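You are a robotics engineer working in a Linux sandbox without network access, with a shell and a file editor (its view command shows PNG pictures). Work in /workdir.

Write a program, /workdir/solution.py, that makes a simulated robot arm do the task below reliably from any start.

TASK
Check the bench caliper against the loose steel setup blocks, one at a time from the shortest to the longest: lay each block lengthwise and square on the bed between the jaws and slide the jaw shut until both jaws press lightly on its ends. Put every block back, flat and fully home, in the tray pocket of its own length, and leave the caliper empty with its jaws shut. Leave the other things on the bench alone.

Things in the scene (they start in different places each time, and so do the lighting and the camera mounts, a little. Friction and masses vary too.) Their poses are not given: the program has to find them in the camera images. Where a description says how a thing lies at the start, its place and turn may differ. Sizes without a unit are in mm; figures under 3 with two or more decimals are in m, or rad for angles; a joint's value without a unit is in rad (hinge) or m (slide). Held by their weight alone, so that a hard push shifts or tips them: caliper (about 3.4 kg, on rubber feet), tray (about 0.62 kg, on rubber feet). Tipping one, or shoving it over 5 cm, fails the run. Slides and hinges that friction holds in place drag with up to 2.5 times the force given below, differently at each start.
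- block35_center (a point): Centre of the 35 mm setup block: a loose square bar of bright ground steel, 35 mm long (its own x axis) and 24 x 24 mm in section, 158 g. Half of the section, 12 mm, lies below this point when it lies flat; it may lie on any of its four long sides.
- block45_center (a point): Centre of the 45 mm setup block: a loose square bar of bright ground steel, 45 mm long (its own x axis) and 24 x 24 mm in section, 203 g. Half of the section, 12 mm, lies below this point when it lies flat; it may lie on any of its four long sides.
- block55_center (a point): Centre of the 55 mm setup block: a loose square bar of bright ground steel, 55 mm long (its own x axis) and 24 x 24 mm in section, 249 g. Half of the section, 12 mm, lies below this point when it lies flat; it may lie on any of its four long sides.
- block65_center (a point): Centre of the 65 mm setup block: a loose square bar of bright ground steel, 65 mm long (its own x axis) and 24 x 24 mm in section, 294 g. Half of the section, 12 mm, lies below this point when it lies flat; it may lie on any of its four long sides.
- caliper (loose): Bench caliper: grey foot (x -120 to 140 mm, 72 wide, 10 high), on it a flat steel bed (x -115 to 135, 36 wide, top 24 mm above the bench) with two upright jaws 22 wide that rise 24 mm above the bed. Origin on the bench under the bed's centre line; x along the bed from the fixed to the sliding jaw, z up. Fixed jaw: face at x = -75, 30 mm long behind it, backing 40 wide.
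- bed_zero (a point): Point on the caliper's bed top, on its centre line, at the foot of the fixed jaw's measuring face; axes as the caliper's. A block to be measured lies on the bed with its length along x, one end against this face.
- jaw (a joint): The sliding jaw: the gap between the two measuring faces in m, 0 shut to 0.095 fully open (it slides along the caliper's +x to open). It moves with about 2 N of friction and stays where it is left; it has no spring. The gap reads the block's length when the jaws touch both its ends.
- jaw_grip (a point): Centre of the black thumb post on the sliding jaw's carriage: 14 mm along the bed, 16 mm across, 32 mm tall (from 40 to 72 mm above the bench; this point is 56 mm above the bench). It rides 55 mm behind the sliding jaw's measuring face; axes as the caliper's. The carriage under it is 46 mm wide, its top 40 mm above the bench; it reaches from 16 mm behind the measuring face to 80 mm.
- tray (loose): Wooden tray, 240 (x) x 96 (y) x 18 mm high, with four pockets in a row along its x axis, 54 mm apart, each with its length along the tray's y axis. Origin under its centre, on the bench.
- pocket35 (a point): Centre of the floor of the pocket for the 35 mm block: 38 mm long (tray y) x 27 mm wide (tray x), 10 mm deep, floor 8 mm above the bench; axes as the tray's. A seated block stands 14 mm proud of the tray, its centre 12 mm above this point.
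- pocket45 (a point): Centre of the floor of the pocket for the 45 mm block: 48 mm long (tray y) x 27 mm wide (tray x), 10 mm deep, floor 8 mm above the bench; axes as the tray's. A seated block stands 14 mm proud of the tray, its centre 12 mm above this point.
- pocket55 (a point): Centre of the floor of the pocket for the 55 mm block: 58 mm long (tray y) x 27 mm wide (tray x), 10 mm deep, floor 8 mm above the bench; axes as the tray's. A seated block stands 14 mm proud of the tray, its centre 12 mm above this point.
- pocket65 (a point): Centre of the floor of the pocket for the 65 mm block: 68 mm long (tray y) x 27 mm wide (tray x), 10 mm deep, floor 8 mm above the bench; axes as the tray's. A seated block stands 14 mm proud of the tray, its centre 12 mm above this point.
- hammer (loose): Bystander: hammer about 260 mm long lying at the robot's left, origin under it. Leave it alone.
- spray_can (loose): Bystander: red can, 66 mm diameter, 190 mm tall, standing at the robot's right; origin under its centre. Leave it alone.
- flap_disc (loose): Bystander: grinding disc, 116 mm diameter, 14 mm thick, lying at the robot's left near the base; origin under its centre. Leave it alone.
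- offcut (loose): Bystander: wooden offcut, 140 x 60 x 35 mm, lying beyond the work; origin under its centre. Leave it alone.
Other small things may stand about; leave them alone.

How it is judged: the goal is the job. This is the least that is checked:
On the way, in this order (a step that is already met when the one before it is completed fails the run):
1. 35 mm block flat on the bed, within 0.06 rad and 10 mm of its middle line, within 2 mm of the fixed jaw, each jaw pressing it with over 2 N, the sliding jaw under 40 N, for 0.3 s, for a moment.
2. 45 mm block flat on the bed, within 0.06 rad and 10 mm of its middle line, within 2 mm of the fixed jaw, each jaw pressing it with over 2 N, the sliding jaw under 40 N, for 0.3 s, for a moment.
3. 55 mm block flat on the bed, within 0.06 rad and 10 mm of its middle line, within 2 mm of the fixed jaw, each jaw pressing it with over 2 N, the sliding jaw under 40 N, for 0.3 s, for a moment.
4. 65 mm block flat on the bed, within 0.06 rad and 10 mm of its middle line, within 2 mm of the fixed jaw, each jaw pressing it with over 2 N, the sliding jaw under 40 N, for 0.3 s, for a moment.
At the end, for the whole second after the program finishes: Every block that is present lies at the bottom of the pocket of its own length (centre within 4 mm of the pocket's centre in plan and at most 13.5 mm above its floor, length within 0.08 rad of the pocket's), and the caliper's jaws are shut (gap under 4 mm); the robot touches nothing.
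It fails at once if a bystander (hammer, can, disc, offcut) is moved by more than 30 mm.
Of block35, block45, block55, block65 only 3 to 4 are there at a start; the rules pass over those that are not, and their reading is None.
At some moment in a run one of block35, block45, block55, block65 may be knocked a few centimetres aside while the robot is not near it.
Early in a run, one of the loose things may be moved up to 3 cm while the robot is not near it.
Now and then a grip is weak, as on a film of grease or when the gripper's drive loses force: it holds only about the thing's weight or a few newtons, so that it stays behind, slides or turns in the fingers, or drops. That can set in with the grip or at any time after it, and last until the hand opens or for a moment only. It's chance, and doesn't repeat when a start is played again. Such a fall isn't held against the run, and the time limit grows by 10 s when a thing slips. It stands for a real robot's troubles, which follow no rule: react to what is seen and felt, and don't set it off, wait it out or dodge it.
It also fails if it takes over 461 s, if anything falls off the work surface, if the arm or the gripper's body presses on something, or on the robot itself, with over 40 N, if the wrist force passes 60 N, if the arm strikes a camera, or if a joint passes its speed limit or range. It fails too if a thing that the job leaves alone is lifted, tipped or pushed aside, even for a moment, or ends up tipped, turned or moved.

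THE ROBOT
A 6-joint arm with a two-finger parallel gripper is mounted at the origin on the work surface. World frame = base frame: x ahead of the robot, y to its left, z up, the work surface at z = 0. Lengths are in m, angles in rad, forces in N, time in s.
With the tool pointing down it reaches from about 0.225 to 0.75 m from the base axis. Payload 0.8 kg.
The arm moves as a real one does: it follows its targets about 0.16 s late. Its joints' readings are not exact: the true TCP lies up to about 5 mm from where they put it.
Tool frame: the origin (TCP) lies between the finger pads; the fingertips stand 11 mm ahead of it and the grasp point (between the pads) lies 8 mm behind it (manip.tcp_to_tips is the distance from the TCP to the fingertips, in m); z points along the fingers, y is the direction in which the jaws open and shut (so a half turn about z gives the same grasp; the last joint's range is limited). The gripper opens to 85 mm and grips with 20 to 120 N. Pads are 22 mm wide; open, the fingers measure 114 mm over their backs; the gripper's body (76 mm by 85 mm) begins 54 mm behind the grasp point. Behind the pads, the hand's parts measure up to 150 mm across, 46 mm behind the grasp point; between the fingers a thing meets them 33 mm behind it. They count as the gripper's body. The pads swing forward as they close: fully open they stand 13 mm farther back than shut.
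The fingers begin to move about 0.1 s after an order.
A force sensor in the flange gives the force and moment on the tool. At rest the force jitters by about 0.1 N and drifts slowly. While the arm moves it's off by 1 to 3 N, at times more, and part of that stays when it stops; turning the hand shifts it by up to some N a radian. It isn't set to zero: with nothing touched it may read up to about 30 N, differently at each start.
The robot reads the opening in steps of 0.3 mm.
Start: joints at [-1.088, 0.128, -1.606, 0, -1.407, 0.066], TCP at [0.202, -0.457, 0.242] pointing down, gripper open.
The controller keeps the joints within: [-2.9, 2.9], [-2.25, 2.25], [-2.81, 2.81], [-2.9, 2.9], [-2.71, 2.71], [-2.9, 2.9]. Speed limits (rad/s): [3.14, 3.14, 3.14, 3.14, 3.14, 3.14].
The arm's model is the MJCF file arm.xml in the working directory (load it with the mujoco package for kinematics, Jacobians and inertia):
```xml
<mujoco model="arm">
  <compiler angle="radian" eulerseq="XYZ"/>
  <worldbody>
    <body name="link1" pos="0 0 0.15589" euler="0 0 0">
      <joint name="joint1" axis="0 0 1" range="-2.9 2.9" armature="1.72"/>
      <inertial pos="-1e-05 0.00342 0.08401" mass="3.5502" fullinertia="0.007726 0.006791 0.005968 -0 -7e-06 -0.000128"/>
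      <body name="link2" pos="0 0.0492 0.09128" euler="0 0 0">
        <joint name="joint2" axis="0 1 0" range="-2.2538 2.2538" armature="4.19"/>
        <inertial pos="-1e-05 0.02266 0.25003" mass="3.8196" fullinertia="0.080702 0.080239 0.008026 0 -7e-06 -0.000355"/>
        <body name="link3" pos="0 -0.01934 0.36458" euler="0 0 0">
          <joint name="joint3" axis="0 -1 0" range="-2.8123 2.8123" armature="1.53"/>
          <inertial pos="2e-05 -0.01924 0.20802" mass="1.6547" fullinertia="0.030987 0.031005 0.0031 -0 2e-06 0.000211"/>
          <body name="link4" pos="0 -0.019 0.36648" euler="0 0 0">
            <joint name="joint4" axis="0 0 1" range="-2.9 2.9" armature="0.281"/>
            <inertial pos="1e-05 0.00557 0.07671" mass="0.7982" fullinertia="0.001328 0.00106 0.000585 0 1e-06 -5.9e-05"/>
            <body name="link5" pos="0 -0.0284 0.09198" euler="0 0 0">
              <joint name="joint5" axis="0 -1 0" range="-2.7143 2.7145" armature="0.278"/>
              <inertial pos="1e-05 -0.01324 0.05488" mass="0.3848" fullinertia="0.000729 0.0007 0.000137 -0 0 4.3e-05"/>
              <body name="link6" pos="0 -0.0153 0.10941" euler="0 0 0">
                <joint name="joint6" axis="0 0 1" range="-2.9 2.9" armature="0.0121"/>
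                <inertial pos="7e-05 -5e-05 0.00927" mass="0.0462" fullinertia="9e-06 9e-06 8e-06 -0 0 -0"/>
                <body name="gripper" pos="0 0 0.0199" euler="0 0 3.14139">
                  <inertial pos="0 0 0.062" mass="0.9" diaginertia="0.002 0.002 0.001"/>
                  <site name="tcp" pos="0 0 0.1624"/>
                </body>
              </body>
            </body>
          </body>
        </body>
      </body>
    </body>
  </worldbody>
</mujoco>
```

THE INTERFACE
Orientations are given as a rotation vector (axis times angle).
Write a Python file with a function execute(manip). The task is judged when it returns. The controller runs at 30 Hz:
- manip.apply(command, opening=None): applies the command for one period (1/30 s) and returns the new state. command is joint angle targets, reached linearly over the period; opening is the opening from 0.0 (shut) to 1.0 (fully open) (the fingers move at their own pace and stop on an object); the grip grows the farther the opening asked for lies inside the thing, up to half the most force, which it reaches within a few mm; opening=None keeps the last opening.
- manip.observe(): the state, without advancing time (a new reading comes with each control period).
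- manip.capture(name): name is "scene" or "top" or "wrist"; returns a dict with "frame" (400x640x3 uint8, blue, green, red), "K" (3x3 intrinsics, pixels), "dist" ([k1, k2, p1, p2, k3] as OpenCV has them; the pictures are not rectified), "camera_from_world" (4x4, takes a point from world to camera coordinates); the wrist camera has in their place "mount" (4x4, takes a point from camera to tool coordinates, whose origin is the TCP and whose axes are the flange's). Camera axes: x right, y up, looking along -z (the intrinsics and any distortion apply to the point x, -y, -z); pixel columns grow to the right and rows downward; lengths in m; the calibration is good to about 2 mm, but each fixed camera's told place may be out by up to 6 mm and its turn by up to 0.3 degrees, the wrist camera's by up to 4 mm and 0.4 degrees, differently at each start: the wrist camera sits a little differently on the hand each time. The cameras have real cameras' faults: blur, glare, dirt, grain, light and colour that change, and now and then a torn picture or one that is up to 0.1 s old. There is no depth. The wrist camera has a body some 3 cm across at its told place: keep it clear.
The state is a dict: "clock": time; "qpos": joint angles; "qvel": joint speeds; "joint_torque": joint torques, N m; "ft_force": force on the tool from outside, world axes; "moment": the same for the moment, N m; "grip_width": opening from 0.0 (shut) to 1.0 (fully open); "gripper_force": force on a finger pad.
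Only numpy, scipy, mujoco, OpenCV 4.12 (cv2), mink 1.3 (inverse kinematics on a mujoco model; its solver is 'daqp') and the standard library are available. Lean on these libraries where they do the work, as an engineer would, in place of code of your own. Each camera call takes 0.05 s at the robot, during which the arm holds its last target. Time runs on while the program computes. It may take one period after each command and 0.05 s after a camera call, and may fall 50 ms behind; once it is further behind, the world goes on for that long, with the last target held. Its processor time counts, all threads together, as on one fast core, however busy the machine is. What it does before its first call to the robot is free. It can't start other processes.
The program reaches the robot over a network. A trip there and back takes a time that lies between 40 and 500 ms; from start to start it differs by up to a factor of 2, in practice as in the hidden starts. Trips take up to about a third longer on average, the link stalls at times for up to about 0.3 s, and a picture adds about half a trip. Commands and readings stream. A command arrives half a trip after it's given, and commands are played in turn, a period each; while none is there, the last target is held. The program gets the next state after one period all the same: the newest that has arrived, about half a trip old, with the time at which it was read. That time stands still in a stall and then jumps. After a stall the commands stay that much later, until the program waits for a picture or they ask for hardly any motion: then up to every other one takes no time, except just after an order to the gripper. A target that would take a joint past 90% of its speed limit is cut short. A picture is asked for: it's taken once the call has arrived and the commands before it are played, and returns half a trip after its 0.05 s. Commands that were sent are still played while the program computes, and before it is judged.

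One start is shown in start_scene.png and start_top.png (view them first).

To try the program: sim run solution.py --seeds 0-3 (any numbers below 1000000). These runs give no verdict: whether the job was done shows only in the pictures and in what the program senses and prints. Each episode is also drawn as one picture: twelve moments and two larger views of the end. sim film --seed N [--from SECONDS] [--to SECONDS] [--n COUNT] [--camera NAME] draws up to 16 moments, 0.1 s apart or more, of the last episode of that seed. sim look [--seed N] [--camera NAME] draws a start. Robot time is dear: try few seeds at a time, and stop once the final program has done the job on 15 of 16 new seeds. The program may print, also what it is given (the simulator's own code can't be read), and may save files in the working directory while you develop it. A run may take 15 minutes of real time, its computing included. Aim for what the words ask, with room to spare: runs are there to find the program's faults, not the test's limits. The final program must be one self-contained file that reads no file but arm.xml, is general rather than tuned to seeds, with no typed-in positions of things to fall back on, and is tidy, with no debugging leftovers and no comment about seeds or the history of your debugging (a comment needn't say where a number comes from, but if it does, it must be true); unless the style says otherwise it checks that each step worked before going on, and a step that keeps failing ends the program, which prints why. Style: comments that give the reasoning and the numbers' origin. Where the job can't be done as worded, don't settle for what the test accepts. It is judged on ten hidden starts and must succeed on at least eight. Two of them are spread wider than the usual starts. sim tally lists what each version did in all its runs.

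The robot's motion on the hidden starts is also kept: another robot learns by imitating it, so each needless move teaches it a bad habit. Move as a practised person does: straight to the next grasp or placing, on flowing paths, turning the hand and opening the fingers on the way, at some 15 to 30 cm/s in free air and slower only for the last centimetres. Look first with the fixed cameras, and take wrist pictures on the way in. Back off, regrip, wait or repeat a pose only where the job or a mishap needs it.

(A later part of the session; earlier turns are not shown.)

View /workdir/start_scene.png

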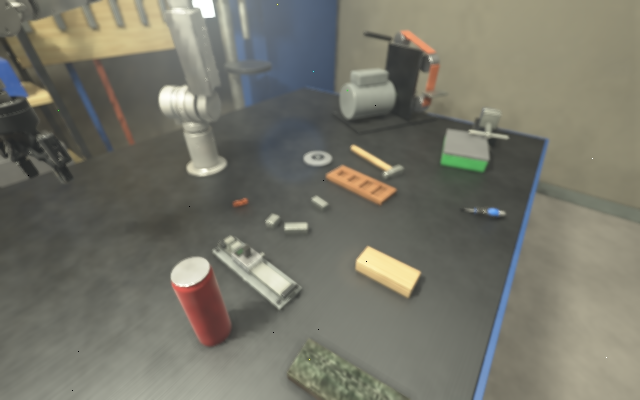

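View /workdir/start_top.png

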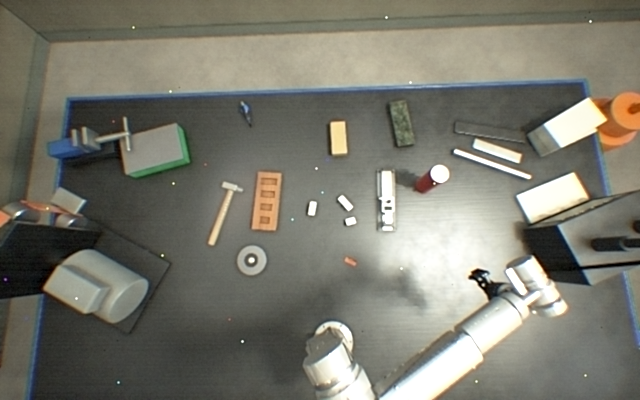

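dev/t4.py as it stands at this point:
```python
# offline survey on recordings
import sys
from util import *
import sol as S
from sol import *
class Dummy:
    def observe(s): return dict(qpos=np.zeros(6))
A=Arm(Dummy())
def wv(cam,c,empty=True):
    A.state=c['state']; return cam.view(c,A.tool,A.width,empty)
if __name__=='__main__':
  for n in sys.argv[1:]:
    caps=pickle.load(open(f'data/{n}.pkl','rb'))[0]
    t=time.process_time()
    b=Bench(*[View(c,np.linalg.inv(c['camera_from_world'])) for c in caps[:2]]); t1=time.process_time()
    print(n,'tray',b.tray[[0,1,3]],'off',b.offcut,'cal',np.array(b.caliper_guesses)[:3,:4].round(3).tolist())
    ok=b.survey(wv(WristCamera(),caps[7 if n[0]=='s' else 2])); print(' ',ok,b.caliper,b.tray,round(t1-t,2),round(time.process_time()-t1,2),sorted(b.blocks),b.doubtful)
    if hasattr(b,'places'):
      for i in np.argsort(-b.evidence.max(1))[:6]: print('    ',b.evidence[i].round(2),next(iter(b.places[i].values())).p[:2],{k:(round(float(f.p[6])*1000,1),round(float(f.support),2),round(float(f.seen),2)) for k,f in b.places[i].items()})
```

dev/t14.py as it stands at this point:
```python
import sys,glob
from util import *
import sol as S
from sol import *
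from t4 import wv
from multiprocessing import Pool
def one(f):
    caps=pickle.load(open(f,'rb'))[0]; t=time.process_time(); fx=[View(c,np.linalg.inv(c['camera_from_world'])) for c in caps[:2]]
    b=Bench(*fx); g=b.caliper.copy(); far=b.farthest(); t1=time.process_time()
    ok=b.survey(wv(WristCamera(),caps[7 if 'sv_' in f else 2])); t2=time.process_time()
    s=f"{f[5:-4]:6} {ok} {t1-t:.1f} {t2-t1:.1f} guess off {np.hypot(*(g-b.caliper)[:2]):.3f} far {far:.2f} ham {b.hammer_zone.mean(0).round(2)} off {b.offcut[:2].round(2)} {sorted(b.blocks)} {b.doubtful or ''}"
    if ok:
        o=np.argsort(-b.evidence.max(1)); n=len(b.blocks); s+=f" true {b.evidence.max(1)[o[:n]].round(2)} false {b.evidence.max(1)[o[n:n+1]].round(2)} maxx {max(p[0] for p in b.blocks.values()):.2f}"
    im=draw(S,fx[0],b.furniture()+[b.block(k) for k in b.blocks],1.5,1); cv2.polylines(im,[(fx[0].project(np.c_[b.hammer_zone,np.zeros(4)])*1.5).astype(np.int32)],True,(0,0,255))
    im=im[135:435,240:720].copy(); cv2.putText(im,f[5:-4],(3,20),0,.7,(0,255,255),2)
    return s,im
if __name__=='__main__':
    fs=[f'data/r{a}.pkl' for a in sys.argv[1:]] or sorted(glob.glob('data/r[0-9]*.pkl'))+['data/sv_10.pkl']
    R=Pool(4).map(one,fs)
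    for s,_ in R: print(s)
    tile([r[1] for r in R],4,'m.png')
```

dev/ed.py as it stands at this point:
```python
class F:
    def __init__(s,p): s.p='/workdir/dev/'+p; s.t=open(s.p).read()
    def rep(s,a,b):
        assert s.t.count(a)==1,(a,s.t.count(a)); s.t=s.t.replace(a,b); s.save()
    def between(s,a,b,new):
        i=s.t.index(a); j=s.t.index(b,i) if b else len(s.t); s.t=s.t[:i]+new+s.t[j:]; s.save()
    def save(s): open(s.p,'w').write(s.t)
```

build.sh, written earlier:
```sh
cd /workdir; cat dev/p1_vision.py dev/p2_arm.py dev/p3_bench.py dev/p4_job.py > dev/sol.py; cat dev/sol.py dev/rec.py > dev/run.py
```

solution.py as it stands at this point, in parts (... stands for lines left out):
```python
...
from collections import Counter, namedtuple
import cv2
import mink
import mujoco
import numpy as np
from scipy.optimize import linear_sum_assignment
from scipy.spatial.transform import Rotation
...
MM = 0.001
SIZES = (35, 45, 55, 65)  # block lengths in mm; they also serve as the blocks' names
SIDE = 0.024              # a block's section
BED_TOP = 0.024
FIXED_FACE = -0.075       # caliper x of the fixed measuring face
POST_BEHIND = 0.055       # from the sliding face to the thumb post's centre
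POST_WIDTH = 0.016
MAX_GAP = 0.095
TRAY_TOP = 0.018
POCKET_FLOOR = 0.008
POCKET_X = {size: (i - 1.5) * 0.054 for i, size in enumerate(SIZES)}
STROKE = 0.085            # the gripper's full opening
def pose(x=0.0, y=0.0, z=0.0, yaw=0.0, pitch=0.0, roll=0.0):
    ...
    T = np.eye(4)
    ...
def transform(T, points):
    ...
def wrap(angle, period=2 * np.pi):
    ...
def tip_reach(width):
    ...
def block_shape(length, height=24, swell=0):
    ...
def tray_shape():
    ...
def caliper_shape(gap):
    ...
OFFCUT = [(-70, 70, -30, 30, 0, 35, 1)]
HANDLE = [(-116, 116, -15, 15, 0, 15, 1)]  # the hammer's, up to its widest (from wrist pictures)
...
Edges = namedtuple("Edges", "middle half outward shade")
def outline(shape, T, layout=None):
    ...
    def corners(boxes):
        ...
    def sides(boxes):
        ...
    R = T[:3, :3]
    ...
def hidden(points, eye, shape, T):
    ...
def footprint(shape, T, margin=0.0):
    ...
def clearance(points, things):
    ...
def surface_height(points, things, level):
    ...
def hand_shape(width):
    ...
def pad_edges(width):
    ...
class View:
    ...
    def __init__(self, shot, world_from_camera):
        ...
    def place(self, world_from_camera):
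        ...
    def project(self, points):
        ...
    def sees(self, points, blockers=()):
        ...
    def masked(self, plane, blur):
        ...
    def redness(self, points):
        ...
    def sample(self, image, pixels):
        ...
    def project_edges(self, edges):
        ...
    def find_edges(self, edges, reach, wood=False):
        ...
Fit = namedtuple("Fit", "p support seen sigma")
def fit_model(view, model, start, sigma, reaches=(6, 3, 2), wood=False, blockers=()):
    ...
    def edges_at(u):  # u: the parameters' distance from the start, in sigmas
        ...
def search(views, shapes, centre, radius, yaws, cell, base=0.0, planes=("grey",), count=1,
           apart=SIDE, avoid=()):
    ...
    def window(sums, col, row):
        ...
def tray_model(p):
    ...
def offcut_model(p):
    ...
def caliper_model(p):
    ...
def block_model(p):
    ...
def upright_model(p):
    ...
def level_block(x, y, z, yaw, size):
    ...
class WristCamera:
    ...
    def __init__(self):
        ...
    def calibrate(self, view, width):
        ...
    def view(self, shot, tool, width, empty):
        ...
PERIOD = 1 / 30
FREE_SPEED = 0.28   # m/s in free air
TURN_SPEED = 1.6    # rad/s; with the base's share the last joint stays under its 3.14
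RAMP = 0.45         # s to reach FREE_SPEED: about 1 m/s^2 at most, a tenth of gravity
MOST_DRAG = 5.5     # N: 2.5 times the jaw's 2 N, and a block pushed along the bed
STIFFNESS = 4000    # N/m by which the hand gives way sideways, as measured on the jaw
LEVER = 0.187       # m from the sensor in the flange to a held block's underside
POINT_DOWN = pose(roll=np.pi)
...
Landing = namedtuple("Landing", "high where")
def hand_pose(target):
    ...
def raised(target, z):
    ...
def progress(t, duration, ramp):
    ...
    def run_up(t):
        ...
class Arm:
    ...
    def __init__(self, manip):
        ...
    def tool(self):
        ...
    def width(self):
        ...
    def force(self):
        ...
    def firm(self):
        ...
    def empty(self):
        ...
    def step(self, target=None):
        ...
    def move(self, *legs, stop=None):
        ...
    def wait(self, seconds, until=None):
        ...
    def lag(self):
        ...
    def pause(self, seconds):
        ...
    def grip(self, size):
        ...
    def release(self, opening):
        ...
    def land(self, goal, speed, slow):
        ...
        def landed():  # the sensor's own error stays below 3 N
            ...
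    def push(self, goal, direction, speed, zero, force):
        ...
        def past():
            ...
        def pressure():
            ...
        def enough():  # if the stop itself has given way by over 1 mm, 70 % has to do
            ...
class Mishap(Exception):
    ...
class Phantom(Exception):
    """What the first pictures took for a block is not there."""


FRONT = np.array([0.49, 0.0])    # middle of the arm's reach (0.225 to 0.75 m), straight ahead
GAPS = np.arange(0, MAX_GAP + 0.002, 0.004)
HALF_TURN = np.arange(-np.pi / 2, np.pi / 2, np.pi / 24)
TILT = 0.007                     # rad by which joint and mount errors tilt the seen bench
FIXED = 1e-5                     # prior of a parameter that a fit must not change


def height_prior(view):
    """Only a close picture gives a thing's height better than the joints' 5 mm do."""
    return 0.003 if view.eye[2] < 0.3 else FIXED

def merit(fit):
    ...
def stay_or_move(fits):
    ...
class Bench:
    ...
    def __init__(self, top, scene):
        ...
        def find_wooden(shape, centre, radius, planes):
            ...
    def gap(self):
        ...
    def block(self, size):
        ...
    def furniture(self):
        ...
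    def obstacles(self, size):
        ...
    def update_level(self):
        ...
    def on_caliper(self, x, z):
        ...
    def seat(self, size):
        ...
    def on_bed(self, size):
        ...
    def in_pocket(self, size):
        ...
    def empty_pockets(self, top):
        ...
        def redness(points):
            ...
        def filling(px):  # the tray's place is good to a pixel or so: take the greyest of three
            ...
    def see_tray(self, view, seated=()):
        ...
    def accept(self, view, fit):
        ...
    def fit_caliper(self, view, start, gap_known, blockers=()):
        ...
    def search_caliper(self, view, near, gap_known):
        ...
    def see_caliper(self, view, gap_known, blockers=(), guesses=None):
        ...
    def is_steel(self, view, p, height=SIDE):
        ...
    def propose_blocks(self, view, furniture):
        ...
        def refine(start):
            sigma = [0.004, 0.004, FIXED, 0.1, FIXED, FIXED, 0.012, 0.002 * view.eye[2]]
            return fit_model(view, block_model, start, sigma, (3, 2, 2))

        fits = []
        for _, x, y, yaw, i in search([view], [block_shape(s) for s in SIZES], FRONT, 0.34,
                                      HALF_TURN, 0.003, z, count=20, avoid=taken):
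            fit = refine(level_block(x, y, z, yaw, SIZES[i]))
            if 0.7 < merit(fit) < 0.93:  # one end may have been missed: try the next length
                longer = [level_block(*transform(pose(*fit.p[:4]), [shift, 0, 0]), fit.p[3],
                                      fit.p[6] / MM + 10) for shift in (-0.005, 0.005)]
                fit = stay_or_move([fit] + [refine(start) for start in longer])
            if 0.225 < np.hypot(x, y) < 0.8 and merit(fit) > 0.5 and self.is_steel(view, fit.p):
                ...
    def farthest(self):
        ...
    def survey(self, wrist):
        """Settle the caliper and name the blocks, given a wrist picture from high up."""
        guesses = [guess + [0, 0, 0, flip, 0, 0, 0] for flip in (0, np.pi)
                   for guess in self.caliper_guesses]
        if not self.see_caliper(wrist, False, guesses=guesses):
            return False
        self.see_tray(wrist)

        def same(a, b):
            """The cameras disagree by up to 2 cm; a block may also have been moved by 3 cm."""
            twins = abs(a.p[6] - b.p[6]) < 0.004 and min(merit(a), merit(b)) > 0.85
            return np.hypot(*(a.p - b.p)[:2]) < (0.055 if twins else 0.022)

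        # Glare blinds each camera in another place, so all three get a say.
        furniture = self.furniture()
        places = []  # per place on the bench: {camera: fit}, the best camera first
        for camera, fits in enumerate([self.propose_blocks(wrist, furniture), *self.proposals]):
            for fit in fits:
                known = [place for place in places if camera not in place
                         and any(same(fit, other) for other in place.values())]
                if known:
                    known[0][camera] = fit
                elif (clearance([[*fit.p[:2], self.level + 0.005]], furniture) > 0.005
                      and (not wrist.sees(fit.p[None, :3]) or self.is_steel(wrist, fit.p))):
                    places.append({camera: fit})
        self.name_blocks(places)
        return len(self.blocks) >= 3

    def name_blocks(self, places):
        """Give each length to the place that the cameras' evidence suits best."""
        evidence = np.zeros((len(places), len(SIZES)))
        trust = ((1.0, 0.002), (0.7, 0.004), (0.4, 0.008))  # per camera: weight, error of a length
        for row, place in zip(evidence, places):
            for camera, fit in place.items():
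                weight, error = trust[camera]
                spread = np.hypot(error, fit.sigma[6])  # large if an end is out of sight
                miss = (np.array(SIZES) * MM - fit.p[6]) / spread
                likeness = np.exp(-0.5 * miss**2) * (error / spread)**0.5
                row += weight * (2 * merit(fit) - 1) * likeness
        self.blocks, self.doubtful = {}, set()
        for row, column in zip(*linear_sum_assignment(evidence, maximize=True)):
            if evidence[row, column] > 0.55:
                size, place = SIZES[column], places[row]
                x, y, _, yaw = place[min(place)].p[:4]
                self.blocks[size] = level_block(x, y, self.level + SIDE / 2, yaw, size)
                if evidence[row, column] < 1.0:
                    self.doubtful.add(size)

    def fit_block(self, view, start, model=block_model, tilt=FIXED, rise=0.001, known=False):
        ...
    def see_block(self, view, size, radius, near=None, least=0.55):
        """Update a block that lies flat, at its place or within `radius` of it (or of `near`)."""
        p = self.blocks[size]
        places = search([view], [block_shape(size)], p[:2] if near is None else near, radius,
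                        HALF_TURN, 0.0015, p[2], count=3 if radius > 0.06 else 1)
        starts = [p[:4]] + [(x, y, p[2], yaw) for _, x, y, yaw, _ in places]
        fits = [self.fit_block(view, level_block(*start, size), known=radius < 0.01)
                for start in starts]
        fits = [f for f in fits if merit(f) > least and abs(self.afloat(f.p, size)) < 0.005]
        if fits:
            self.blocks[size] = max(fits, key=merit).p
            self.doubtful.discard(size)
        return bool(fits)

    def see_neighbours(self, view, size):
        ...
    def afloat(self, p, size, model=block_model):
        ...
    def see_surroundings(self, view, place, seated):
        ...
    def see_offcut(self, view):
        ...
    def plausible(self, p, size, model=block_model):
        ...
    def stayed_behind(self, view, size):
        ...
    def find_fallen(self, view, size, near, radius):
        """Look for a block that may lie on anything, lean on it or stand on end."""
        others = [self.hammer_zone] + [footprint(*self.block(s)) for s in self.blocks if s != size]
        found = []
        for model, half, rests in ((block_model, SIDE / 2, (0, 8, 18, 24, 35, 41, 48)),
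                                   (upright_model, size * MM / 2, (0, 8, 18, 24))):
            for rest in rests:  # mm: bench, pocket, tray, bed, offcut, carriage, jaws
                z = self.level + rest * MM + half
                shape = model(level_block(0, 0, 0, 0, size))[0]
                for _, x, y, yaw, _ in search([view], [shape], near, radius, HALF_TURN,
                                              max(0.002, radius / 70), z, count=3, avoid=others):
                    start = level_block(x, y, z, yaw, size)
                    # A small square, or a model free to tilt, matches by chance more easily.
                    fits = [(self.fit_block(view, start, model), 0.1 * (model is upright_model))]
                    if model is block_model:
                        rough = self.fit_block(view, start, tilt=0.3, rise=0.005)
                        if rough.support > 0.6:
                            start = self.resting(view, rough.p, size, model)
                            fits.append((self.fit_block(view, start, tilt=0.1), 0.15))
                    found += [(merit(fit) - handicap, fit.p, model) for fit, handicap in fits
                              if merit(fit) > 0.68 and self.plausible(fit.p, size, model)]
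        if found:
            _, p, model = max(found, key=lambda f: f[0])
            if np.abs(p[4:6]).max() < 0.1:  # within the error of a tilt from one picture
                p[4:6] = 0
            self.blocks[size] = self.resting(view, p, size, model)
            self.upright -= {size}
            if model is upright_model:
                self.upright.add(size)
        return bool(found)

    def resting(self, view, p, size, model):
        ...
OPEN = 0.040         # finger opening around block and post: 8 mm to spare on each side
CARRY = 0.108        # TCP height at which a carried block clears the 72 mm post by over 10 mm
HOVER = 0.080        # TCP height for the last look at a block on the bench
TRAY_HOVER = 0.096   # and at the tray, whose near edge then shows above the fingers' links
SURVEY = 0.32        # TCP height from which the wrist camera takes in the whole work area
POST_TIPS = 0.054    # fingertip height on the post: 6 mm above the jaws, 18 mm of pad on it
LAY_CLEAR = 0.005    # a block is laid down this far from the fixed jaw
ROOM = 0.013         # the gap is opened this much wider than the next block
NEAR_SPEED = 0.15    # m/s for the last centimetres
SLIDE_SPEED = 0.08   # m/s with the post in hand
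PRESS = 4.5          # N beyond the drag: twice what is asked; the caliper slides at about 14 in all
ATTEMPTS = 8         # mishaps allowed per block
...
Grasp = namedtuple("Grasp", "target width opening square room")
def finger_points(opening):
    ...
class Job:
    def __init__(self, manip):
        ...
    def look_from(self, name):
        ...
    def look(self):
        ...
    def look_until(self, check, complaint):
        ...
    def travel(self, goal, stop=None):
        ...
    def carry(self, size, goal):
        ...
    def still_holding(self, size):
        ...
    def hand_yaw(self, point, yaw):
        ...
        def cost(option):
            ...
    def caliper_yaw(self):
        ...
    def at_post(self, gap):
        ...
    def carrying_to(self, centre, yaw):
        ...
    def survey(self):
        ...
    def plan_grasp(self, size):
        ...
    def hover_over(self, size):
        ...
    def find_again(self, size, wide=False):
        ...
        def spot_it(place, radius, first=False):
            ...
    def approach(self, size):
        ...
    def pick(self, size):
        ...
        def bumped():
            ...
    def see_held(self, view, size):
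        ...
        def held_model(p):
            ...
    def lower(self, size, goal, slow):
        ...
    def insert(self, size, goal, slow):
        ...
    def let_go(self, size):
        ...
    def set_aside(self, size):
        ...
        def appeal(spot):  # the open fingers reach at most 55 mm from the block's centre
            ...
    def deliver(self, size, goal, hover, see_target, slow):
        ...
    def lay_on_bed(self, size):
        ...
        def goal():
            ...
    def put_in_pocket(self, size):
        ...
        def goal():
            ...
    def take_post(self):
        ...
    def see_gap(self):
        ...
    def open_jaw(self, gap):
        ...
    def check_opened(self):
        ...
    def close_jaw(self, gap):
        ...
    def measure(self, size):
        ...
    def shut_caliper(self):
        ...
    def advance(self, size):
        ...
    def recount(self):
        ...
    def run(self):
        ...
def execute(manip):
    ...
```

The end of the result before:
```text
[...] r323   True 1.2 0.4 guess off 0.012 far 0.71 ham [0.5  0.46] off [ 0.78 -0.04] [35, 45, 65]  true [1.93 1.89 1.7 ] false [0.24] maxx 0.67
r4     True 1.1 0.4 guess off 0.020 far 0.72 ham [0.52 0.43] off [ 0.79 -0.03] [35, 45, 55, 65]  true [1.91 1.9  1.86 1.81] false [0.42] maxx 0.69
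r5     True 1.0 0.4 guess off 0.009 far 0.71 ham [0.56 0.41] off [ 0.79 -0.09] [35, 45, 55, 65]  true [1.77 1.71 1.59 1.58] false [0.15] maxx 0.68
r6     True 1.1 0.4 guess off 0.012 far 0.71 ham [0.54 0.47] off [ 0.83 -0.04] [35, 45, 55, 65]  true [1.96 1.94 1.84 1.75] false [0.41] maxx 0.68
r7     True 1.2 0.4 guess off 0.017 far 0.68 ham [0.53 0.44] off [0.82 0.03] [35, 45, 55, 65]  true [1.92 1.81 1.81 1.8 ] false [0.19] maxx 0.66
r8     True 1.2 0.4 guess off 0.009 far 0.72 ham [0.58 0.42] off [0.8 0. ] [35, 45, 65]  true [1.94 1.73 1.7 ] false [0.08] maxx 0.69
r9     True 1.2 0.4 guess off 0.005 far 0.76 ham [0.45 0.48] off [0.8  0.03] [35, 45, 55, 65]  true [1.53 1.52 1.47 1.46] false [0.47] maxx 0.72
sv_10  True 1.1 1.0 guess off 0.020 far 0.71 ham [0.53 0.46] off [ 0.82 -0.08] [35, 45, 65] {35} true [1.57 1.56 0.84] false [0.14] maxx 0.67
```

```bash
cd /workdir && python dev/t4.py r303 r308 r312 r317 r318 r322 r4 r6 r9 sv_10 | cut -c1-150; python dev/t14.py 303 308 312 317 318 322 4 6 9 109 315 321 >/dev/null
```

View /workdir/m.png

```text
r303 tray [ 0.5458 -0.344   0.1092] off [0.8417 0.0238 0.     0.1092] cal [[0.607, 0.265, 0.0, -0.101], [0.692, 0.259, 0.0, -0.171], [0.487, 0.372, 0.
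  True [ 0.6098  0.2683 -0.     -0.0789 -0.0009 -0.0028  0.0044] [ 0.5432 -0.3376  0.      0.1289 -0.0008 -0.0199] 1.64 0.5 [35, 45, 55, 65] set()
     [0.   0.01 0.17 1.91] [0.7039 0.0259] {0: (65.0, 0.99, 1.0), 1: (64.7, 0.97, 1.0), 2: (67.6, 0.95, 1.0)}
     [0.02 0.19 1.86 0.19] [ 0.4295 -0.0717] {0: (55.0, 0.99, 1.0), 1: (55.8, 0.99, 1.0), 2: (54.0, 0.86, 1.0)}
     [0.17 1.83 0.22 0.01] [0.5927 0.0136] {0: (45.4, 0.99, 1.0), 1: (45.9, 0.98, 1.0), 2: (44.8, 0.87, 1.0)}
     [1.72 0.29 0.02 0.  ] [0.544  0.0954] {0: (35.5, 0.99, 1.0), 1: (37.4, 0.97, 1.0), 2: (35.7, 0.84, 1.0)}
     [0.   0.01 0.1  0.49] [0.6415 0.224 ] {0: (62.5, 0.74, 1.0), 2: (66.7, 0.82, 1.0)}
     [0.   0.   0.   0.28] [0.6936 0.2195] {0: (65.8, 0.65, 1.0), 2: (84.6, 0.85, 1.0)}
r308 tray [ 0.4745 -0.1888  0.1092] off [ 0.8426 -0.0624  0.     -0.2408] cal [[0.604, 0.122, 0.0, -0.031], [0.659, 0.12, 0.0, -0.031], [0.514, 0.124,
  True [ 0.6165  0.1212 -0.      0.0084 -0.0075 -0.0077  0.062 ] [ 0.4775 -0.1799  0.      0.113  -0.0049 -0.0063] 1.24 0.45 [35, 45, 55, 65] {65}
     [0.24 1.92 0.21 0.01] [ 0.709  -0.1583] {0: (45.6, 0.99, 1.0), 1: (45.3, 0.99, 1.0), 2: (44.3, 0.96, 1.0)}
     [1.91 0.27 0.02 0.  ] [ 0.5518 -0.0435] {0: (34.9, 0.99, 1.0), 1: (36.0, 0.99, 1.0), 2: (36.0, 0.92, 1.0)}
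     [0.01 0.17 1.85 0.29] [0.6245 0.0291] {0: (55.7, 0.99, 1.0), 1: (56.5, 0.99, 1.0), 2: (55.9, 0.93, 1.0)}
     [0.   0.   0.06 0.63] [0.41   0.1289] {1: (64.6, 0.98, 1.0)}
     [0.17 0.01 0.07 0.24] [0.4331 0.1092] {0: (32.8, 0.68, 0.69), 2: (69.0, 0.85, 1.0)}
     [0.   0.   0.   0.08] [0.6363 0.0521] {1: (72.4, 0.7, 0.92)}
r312 tray [0.4674 0.2693 0.0392] off [ 0.8205 -0.0027  0.      0.1092] cal [[0.441, -0.22, 0.0, -0.241], [0.539, -0.247, 0.0, -0.171], [0.564, -0.297,
  True [ 0.4642 -0.2286 -0.     -0.1927 -0.0031 -0.0044  0.0097] [ 0.4727  0.2801 -0.      0.0491 -0.0114 -0.0005] 1.2 0.44 [35, 45, 55] set()
     [0.02 0.2  1.97 0.26] [ 0.6881 -0.1617] {0: (55.0, 0.99, 0.9), 1: (55.7, 0.99, 1.0), 2: (55.3, 0.96, 1.0)}
     [0.15 1.9  0.27 0.03] [0.514 0.03 ] {0: (44.9, 0.99, 1.0), 1: (45.4, 0.99, 1.0), 2: (47.2, 0.9, 1.0)}
     [1.81 0.37 0.07 0.  ] [0.5895 0.0677] {0: (34.2, 0.99, 1.0), 1: (35.4, 0.99, 1.0), 2: (40.4, 0.95, 1.0)}
     [0.57 0.   0.   0.  ] [0.3442 0.2969] {0: (36.1, 0.84, 1.0)}
     [0.   0.01 0.36 0.07] [ 0.3343 -0.215 ] {1: (56.8, 0.79, 1.0)}
     [0.   0.18 0.   0.  ] [0.3748 0.3379] {0: (43.7, 0.61, 1.0)}
r317 tray [ 0.5154 -0.2257 -0.1008] off [ 0.769  -0.0883  0.     -0.1008] cal [[0.472, 0.214, 0.0, 0.109], [0.499, -0.312, 0.0, -0.101], [0.58, -0.134
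  True [ 0.4942  0.2045 -0.      0.127   0.0007 -0.0014  0.0484] [ 0.5123 -0.2129  0.     -0.0763 -0.0065 -0.0161] 1.2 0.43 [35, 45, 55, 65] set()
     [1.9  0.16 0.01 0.  ] [0.654  0.0666] {0: (35.4, 0.99, 1.0), 1: (34.4, 0.98, 1.0), 2: (32.8, 0.94, 1.0)}
     [0.   0.03 1.57 0.09] [ 0.496  -0.0226] {0: (54.8, 0.99, 1.0), 1: (56.1, 0.99, 1.0)}
     [0.3  1.56 0.03 0.  ] [0.564 0.013] {0: (44.5, 0.99, 1.0), 1: (43.3, 0.97, 1.0), 2: (31.3, 0.76, 0.94)}
     [0.   0.   0.02 1.52] [0.5064 0.0621] {0: (64.5, 0.98, 1.0), 1: (66.4, 0.99, 1.0)}
     [0.03 0.5  0.07 0.  ] [0.3648 0.203 ] {1: (46.0, 0.89, 1.0)}
     [0.06 0.03 0.   0.  ] [ 0.4482 -0.2966] {2: (33.9, 0.58, 1.0)}
r318 tray [ 0.5174  0.3053 -0.0308] off [ 0.7672 -0.0265  0.      0.3192] cal [[0.67, -0.163, 0.0, -0.171], [0.72, -0.167, 0.0, -0.171], [0.783, -0.18
  True [ 0.6876 -0.1667  0.     -0.1606 -0.0023 -0.0098  0.0221] [ 0.5272  0.3181 -0.     -0.0011 -0.0062 -0.0067] 1.25 0.54 [35, 45, 55, 65] set()
     [0.   0.03 0.27 1.91] [0.6926 0.067 ] {0: (64.8, 0.99, 1.0), 1: (65.1, 0.98, 1.0), 2: (62.7, 0.93, 1.0)}
     [0.01 0.17 1.88 0.24] [0.4584 0.1128] {0: (55.0, 0.99, 1.0), 1: (55.7, 0.98, 1.0), 2: (55.8, 0.89, 1.0)}
     [1.85 0.3  0.04 0.  ] [0.4656 0.0052] {0: (34.9, 0.99, 1.0), 1: (35.6, 0.97, 1.0), 2: (38.5, 0.9, 1.0)}
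     [0.13 1.8  0.33 0.07] [0.5808 0.0526] {0: (44.3, 0.98, 1.0), 1: (44.7, 0.97, 1.0), 2: (49.9, 0.94, 1.0)}
     [0.   0.18 0.47 0.01] [ 0.2955 -0.0776] {1: (51.8, 0.95, 1.0)}
     [0.   0.   0.15 0.38] [ 0.5623 -0.1351] {1: (61.9, 0.87, 1.0)}
r322 tray [ 0.5375 -0.2116 -0.0308] off [ 0.796  -0.0006  0.     -0.1008] cal [[0.555, 0.194, 0.0, -0.101], [0.61, 0.189, 0.0, -0.101], [0.506, 0.204,
  True [ 0.5648  0.1974  0.     -0.0947 -0.0009 -0.0018  0.0725] [ 0.5516 -0.215   0.     -0.0059 -0.0044 -0.0156] 1.34 0.42 [35, 45, 65] set()
     [0.   0.01 0.13 1.85] [ 0.5307 -0.0367] {0: (65.4, 0.99, 1.0), 1: (65.6, 0.99, 1.0), 2: (67.1, 0.85, 1.0)}
     [1.78 0.18 0.02 0.  ] [ 0.6874 -0.0473] {0: (34.3, 0.99, 1.0), 1: (33.9, 0.98, 1.0), 2: (36.8, 0.82, 1.0)}
     [0.12 1.64 0.3  0.05] [0.4557 0.039 ] {0: (43.4, 0.99, 1.0), 1: (45.2, 0.99, 1.0), 2: (49.1, 0.9, 1.0)}
     [0.   0.11 0.42 0.06] [0.6489 0.1466] {0: (67.2, 0.53, 1.0), 1: (53.0, 0.86, 1.0)}
     [0.14 0.04 0.01 0.  ] [0.3562 0.3206] {1: (24.5, 0.93, 1.0), 2: (32.9, 0.64, 1.0)}
     [0.   0.   0.   0.03] [0.5411 0.1559] {0: (64.8, 0.52, 1.0), 1: (98.1, 0.86, 1.0)}
r4 tray [ 0.5661  0.2154 -0.1008] off [ 0.7908 -0.0306  0.     -0.1708] cal [[0.565, -0.211, 0.0, -0.171], [0.615, -0.214, 0.0, -0.171], [0.679, -0.23
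  True [ 0.5848 -0.213   0.     -0.1614 -0.0025 -0.0009  0.0233] [ 0.5648  0.2056  0.     -0.1197 -0.0014  0.0063] 1.34 0.42 [35, 45, 55, 65] set()
     [0.02 0.22 1.91 0.19] [ 0.5327 -0.022 ] {0: (55.2, 0.99, 1.0), 1: (55.0, 0.99, 1.0), 2: (54.3, 0.92, 1.0)}
     [1.9  0.32 0.03 0.  ] [ 0.6891 -0.03  ] {0: (35.6, 0.99, 1.0), 1: (36.0, 0.99, 1.0), 2: (37.3, 0.96, 1.0)}
     [0.   0.01 0.12 1.86] [0.4515 0.0447] {0: (64.6, 0.98, 1.0), 1: (65.7, 0.99, 1.0), 2: (69.0, 0.93, 1.0)}
     [0.29 1.81 0.21 0.03] [0.6113 0.0245] {0: (44.5, 0.99, 1.0), 1: (42.5, 0.98, 1.0), 2: (46.4, 0.94, 1.0)}
     [0.   0.23 0.42 0.01] [ 0.2939 -0.0787] {1: (51.2, 0.95, 1.0)}
     [0.18 0.17 0.36 0.01] [ 0.459  -0.2013] {1: (51.9, 0.84, 1.0), 2: (26.5, 0.88, 1.0)}
r6 tray [ 0.6155  0.1762 -0.0308] off [ 0.8279 -0.038   0.      0.3192] cal [[0.571, -0.298, 0.0, -0.031], [0.557, 0.425, 0.0, 0.249], [0.7, -0.308, 0
  True [ 0.5825 -0.3003  0.     -0.0467 -0.0015 -0.0036  0.0162] [ 0.615   0.1925 -0.     -0.0548  0.002   0.0088] 1.15 0.4 [35, 45, 55, 65] set()
     [0.   0.01 0.18 1.96] [ 0.6808 -0.0616] {0: (64.9, 0.99, 1.0), 1: (65.6, 0.99, 1.0), 2: (66.3, 0.96, 1.0)}
     [0.01 0.18 1.94 0.29] [ 0.6285 -0.1389] {0: (54.9, 0.99, 1.0), 1: (56.2, 0.99, 1.0), 2: (56.0, 0.96, 1.0)}
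     [0.16 1.84 0.23 0.02] [ 0.463  -0.0105] {0: (45.2, 0.98, 1.0), 1: (46.1, 0.99, 1.0), 2: (45.4, 0.87, 1.0)}
     [1.75 0.35 0.08 0.01] [0.4543 0.1067] {0: (34.4, 0.99, 1.0), 1: (36.0, 0.98, 1.0), 2: (41.1, 0.88, 1.0)}
     [0.41 0.05 0.   0.  ] [0.3104 0.3986] {1: (35.5, 0.81, 1.0)}
     [0.   0.   0.11 0.1 ] [0.2783 0.4067] {1: (59.6, 0.64, 0.83)}
r9 tray [ 0.5858 -0.2128  0.1092] off [0.8015 0.0277 0.     0.2492] cal [[0.568, 0.295, 0.0, 0.109], [0.856, -0.158, 0.0, 1.509], [0.594, -0.296, 0.0,
  True [ 0.5703  0.2905 -0.      0.1161 -0.0054  0.0021  0.0833] [ 0.5975 -0.2082  0.      0.1644 -0.0004 -0.0196] 1.19 0.42 [35, 45, 55, 65] set()
     [0.07 1.53 0.04 0.  ] [ 0.7233 -0.0638] {0: (44.5, 0.99, 1.0), 1: (44.6, 0.96, 1.0)}
     [1.52 0.26 0.13 0.03] [0.463  0.0615] {0: (35.0, 0.99, 1.0), 1: (37.0, 0.96, 1.0), 2: (50.0, 0.7, 0.94)}
     [0.   0.   0.02 1.47] [0.5213 0.1252] {0: (65.2, 0.99, 1.0), 1: (66.4, 0.92, 1.0)}
     [0.14 0.11 1.46 0.12] [0.6066 0.0041] {0: (54.7, 0.99, 1.0), 1: (57.0, 0.92, 1.0), 2: (35.7, 0.76, 0.62)}
     [0.   0.18 0.47 0.01] [ 0.3057 -0.076 ] {1: (51.9, 0.94, 1.0)}
     [0.25 0.11 0.02 0.  ] [0.621  0.3493] {2: (31.1, 0.89, 0.81)}
sv_10 tray [0.5075 0.1709 0.1092] off [ 0.8212 -0.0794  0.     -0.3108] cal [[0.554, -0.305, 0.0, -0.171], [0.619, -0.315, 0.0, -0.101], [0.5, -0.303,
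  True [ 0.5726 -0.3126  0.     -0.1359  0.0024 -0.0066  0.0633] [ 0.5013  0.1797  0.      0.1447 -0.0071  0.0088] 1.25 1.05 [35, 45, 65] {35}
     [0.   0.   0.05 1.57] [0.4307 0.0096] {0: (65.4, 0.98, 1.0), 1: (65.2, 0.99, 1.0)}
     [0.03 1.56 0.08 0.  ] [ 0.5415 -0.1428] {0: (45.6, 0.99, 1.0), 1: (45.8, 0.99, 1.0)}
     [0.84 0.2  0.02 0.  ] [ 0.6714 -0.0856] {1: (34.9, 0.98, 1.0), 2: (37.5, 0.77, 0.81)}
     [0.   0.   0.   0.14] [ 0.5411 -0.2668] {0: (64.8, 0.57, 1.0)}
     [0.06 0.   0.   0.  ] [0.3021 0.3606] {1: (25.2, 0.94, 1.0)}
     [0.03 0.   0.   0.  ] [0.4249 0.0877] {0: (35.6, 0.52, 1.0)}
```

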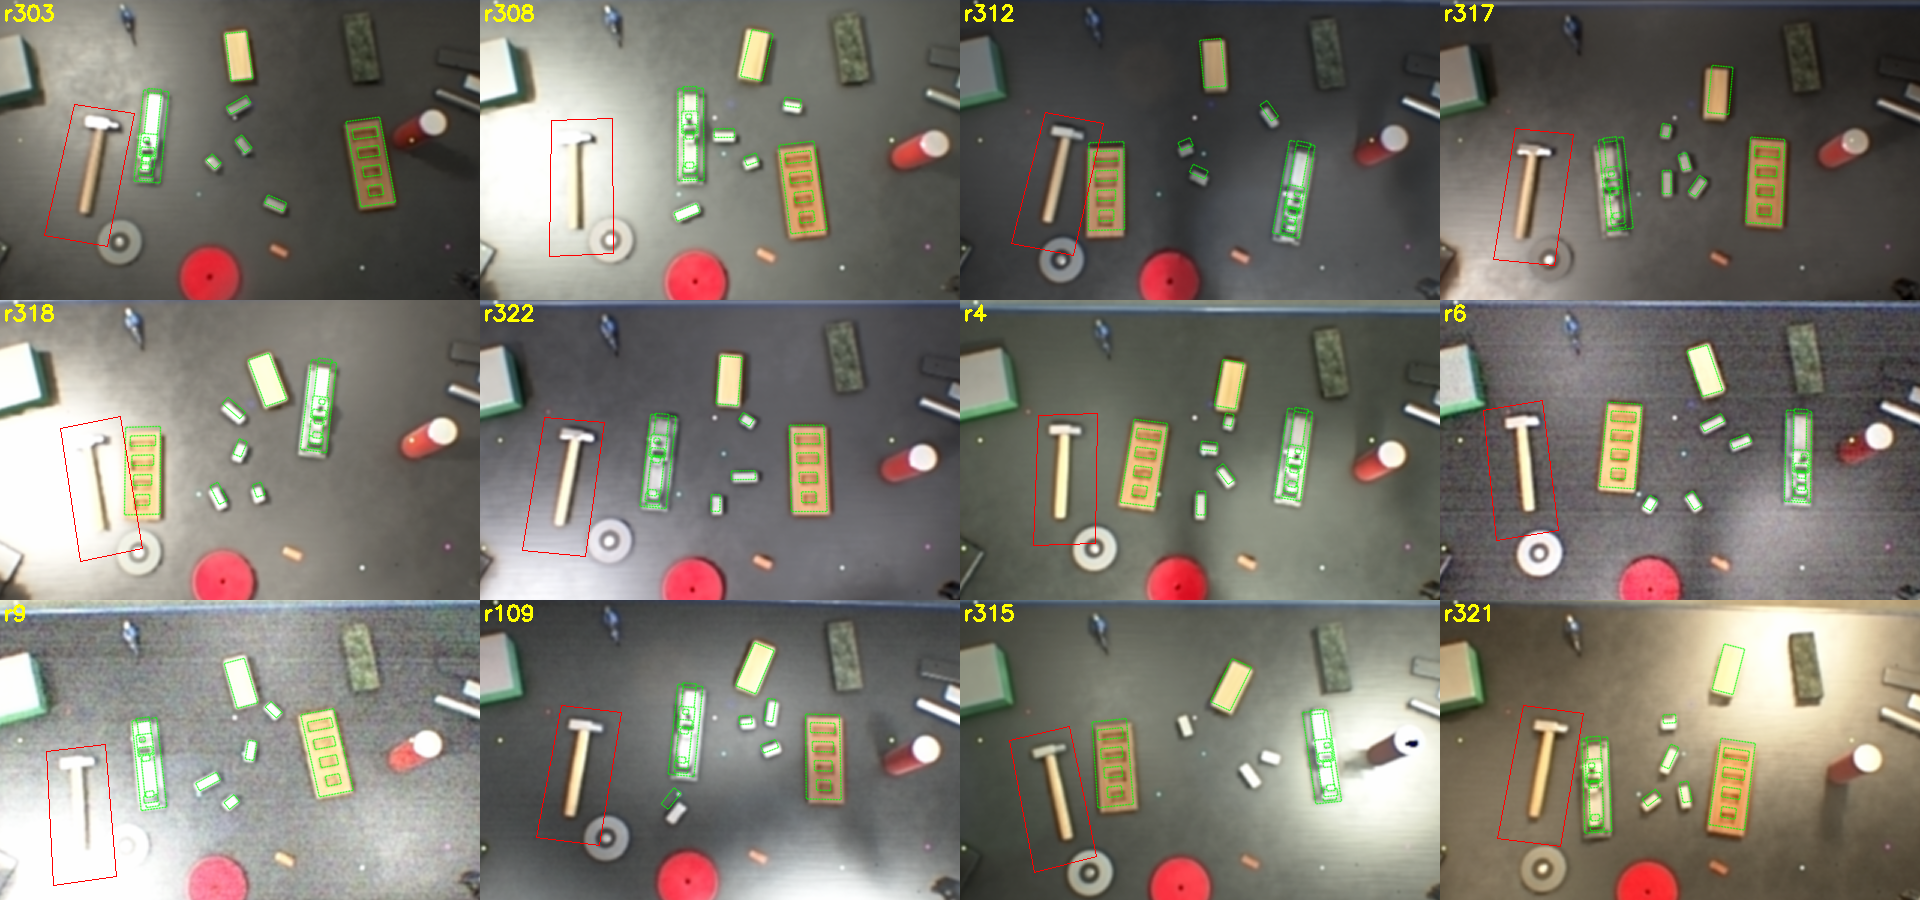

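```bash
cd /workdir/dev && python - <<'P'
from ed import F
f=F('p3_bench.py')
f.rep('< 0.8 and merit(fit) > 0.5 and self.is_steel','< 0.8 and merit(fit) > 0.7 and self.is_steel')
f.rep('''                row += weight * (2 * merit(fit) - 1) * likeness
''','''                row += weight * (merit(fit) - 0.7) / 0.3 * likeness
''')
f.rep('''        self.blocks, self.doubtful = {}, set()
''','''        # A clear sighting from the top alone, about 0.6, is worth a look from close up:
        # a false block costs a detour, a missed one the job.
        self.blocks, self.doubtful = {}, set()
''')
f.rep('evidence[row, column] > 0.55:','evidence[row, column] > 0.48:')
f.rep('''                x, y, _, yaw = place[min(place)].p[:4]
''','''                best = max(place, key=lambda camera: merit(place[camera]) - 0.1 * camera)
                x, y, _, yaw = place[best].p[:4]
''')
f.rep('''        furniture = self.furniture()
        places = []''','''        furniture = self.furniture()
        before = min(self.caliper_guesses, key=lambda p: np.hypot(*(p - self.caliper)[:2]))
        occupied = furniture + [caliper_model(before)]  # the fixed cameras saw it there
        places = []''')
f.rep('''                elif (clearance([[*fit.p[:2], self.level + 0.005]], furniture) > 0.005
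                      and (not wrist.sees(fit.p[None, :3]) or self.is_steel(wrist, fit.p))):
''','''                elif camera == 0 or (
                        clearance([[*fit.p[:2], self.level + 0.005]], occupied) > 0.012
                        and (not wrist.sees(fit.p[None, :3]) or self.is_steel(wrist, fit.p))):
''')
f.rep('''        fits = [f for f in fits if merit(f) > least and abs(self.afloat(f.p, size)) < 0.005]
''','''        least = PROOF if size in self.doubtful else least
        fits = [f for f in fits if merit(f) > least and abs(self.afloat(f.p, size)) < 0.005]
''')
f.rep('''        found = []
        for model, half''','''        found, least = [], PROOF if size in self.doubtful else 0.68
        for model, half''')
f.rep('if merit(fit) > 0.68 and self.plausible','if merit(fit) > least and self.plausible')
f.rep('''FIXED = 1e-5 ''','''PROOF = 0.85                     # merit it takes to trust a doubtful block; a plain one gets 0.98
FIXED = 1e-5 ''')
f.rep('''                if evidence[row, column] < 1.0:
                    self.doubtful.add(size)
''','''                if evidence[row, column] < 0.8:
                    self.doubtful.add(size)
''')
P
cd ..; sh dev/build.sh; awk 'length>100' solution.py; python -m pyflakes solution.py; python dev/t14.py | cut -c1-12,78- | sed 's/maxx.*//'
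```

```text
r0     True ] [35, 45, 55, 65]  true [1.59 1.54 1.51 1.13] false [0.03] 
r1     True ] [35, 45, 65]  true [1.63 1.57 1.49] false [0.07] 
r100   True ] [35, 45, 55, 65]  true [1.8  1.7  1.69 1.57] false [0.02] 
r101   True ] [35, 55, 65]  true [1.69 1.65 1.6 ] false [0.18] 
r109   True ] [35, 45, 55, 65]  true [1.87 1.81 1.75 1.71] false [0.06] 
r11    True ] [35, 45, 55, 65]  true [1.74 1.65 1.38 1.22] false [0.01] 
r12    True [35, 45, 55, 65]  true [1.8  1.8  1.74 1.64] false [0.07] 
r2     True ] [35, 45, 65]  true [1.83 1.8  1.79] false [0.04] 
r20    True [35, 45, 65]  true [1.92 1.78 1.77] false [0.16] 
r21    True [35, 55, 65]  true [1.78 1.71 1.69] false [0.13] 
r3     True ] [35, 45, 55, 65]  true [1.91 1.89 1.82 1.67] false [0.19] 
r300   True ] [35, 45, 55, 65]  true [1.81 1.8  1.75 1.74] false [0.27] 
r301   True ] [35, 45, 55, 65]  true [1.89 1.87 1.76 1.76] false [0.08] 
r302   True ] [35, 45, 55, 65]  true [1.84 1.83 1.81 1.61] false [0.03] 
r303   True [35, 45, 55, 65]  true [1.85 1.77 1.73 1.59] false [0.23] 
r304   True ] [35, 45, 55]  true [1.87 1.84 1.66] false [0.12] 
r305   True ] [35, 45, 55, 65]  true [1.81 1.8  1.68 1.66] false [0.05] 
r306   True ] [35, 55, 65]  true [1.77 1.62 1.58] false [0.1] 
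r307   True ] [35, 45, 55]  true [1.76 1.75 1.72] false [0.07] 
r308   True ] [35, 45, 55, 65] {65} true [1.88 1.85 1.79 0.78] false [0.05] 
r309   True ] [35, 45, 55, 65]  true [1.89 1.8  1.73 1.58] false [0.16] 
r310   True ] [35, 45, 65]  true [1.73 1.72 1.7 ] false [0.06] 
r311   True ] [35, 45, 55, 65]  true [1.82 1.76 1.57 1.51] false [0.04] 
r312   True ] [35, 45, 55]  true [1.93 1.83 1.77] false [0.39] 
r313   True ] [35, 45, 65]  true [1.82 1.66 1.62] false [0.12] 
r314   True ] [35, 45, 55]  true [1.65 1.43 1.43] false [0.09] 
r315   False4] [] 
r316   True ] [35, 45, 55, 65]  true [1.81 1.78 1.74 1.7 ] false [0.12] 
r317   True ] [35, 45, 55, 65]  true [1.84 1.55 1.49 1.48] false [0.01] 
r318   True ] [35, 45, 55, 65]  true [1.84 1.79 1.77 1.73] false [0.43] 
r319   True ] [35, 45, 55, 65]  true [1.9  1.83 1.72 1.68] false [0.18] 
r320   True [35, 45, 55, 65]  true [1.72 1.57 1.5  1.49] false [0.03] 
r321   True ] [35, 45, 55, 65]  true [1.86 1.72 1.64 1.56] false [0.13] 
r322   True [35, 45, 65]  true [1.75 1.66 1.57] false [0.04] 
r323   True ] [35, 45, 65]  true [1.88 1.79 1.64] false [0.04] 
r4     True ] [35, 45, 55, 65]  true [1.86 1.84 1.8  1.75] false [0.39] 
r5     True ] [35, 45, 55, 65]  true [1.66 1.56 1.56 1.54] false [] 
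r6     True ] [35, 45, 55, 65]  true [1.92 1.9  1.74 1.67] false [0.24] 
r7     True [35, 45, 55, 65]  true [1.88 1.76 1.69 1.68] false [0.06] 
r8     True 5, 45, 65]  true [1.9  1.65 1.56] false [0.07] 
r9     True [35, 45, 55, 65]  true [1.48 1.44 1.38 1.36] false [0.43] 
sv_10  True ] [35, 45, 65] {35} true [1.53 1.53 0.71] false [0.05]
```

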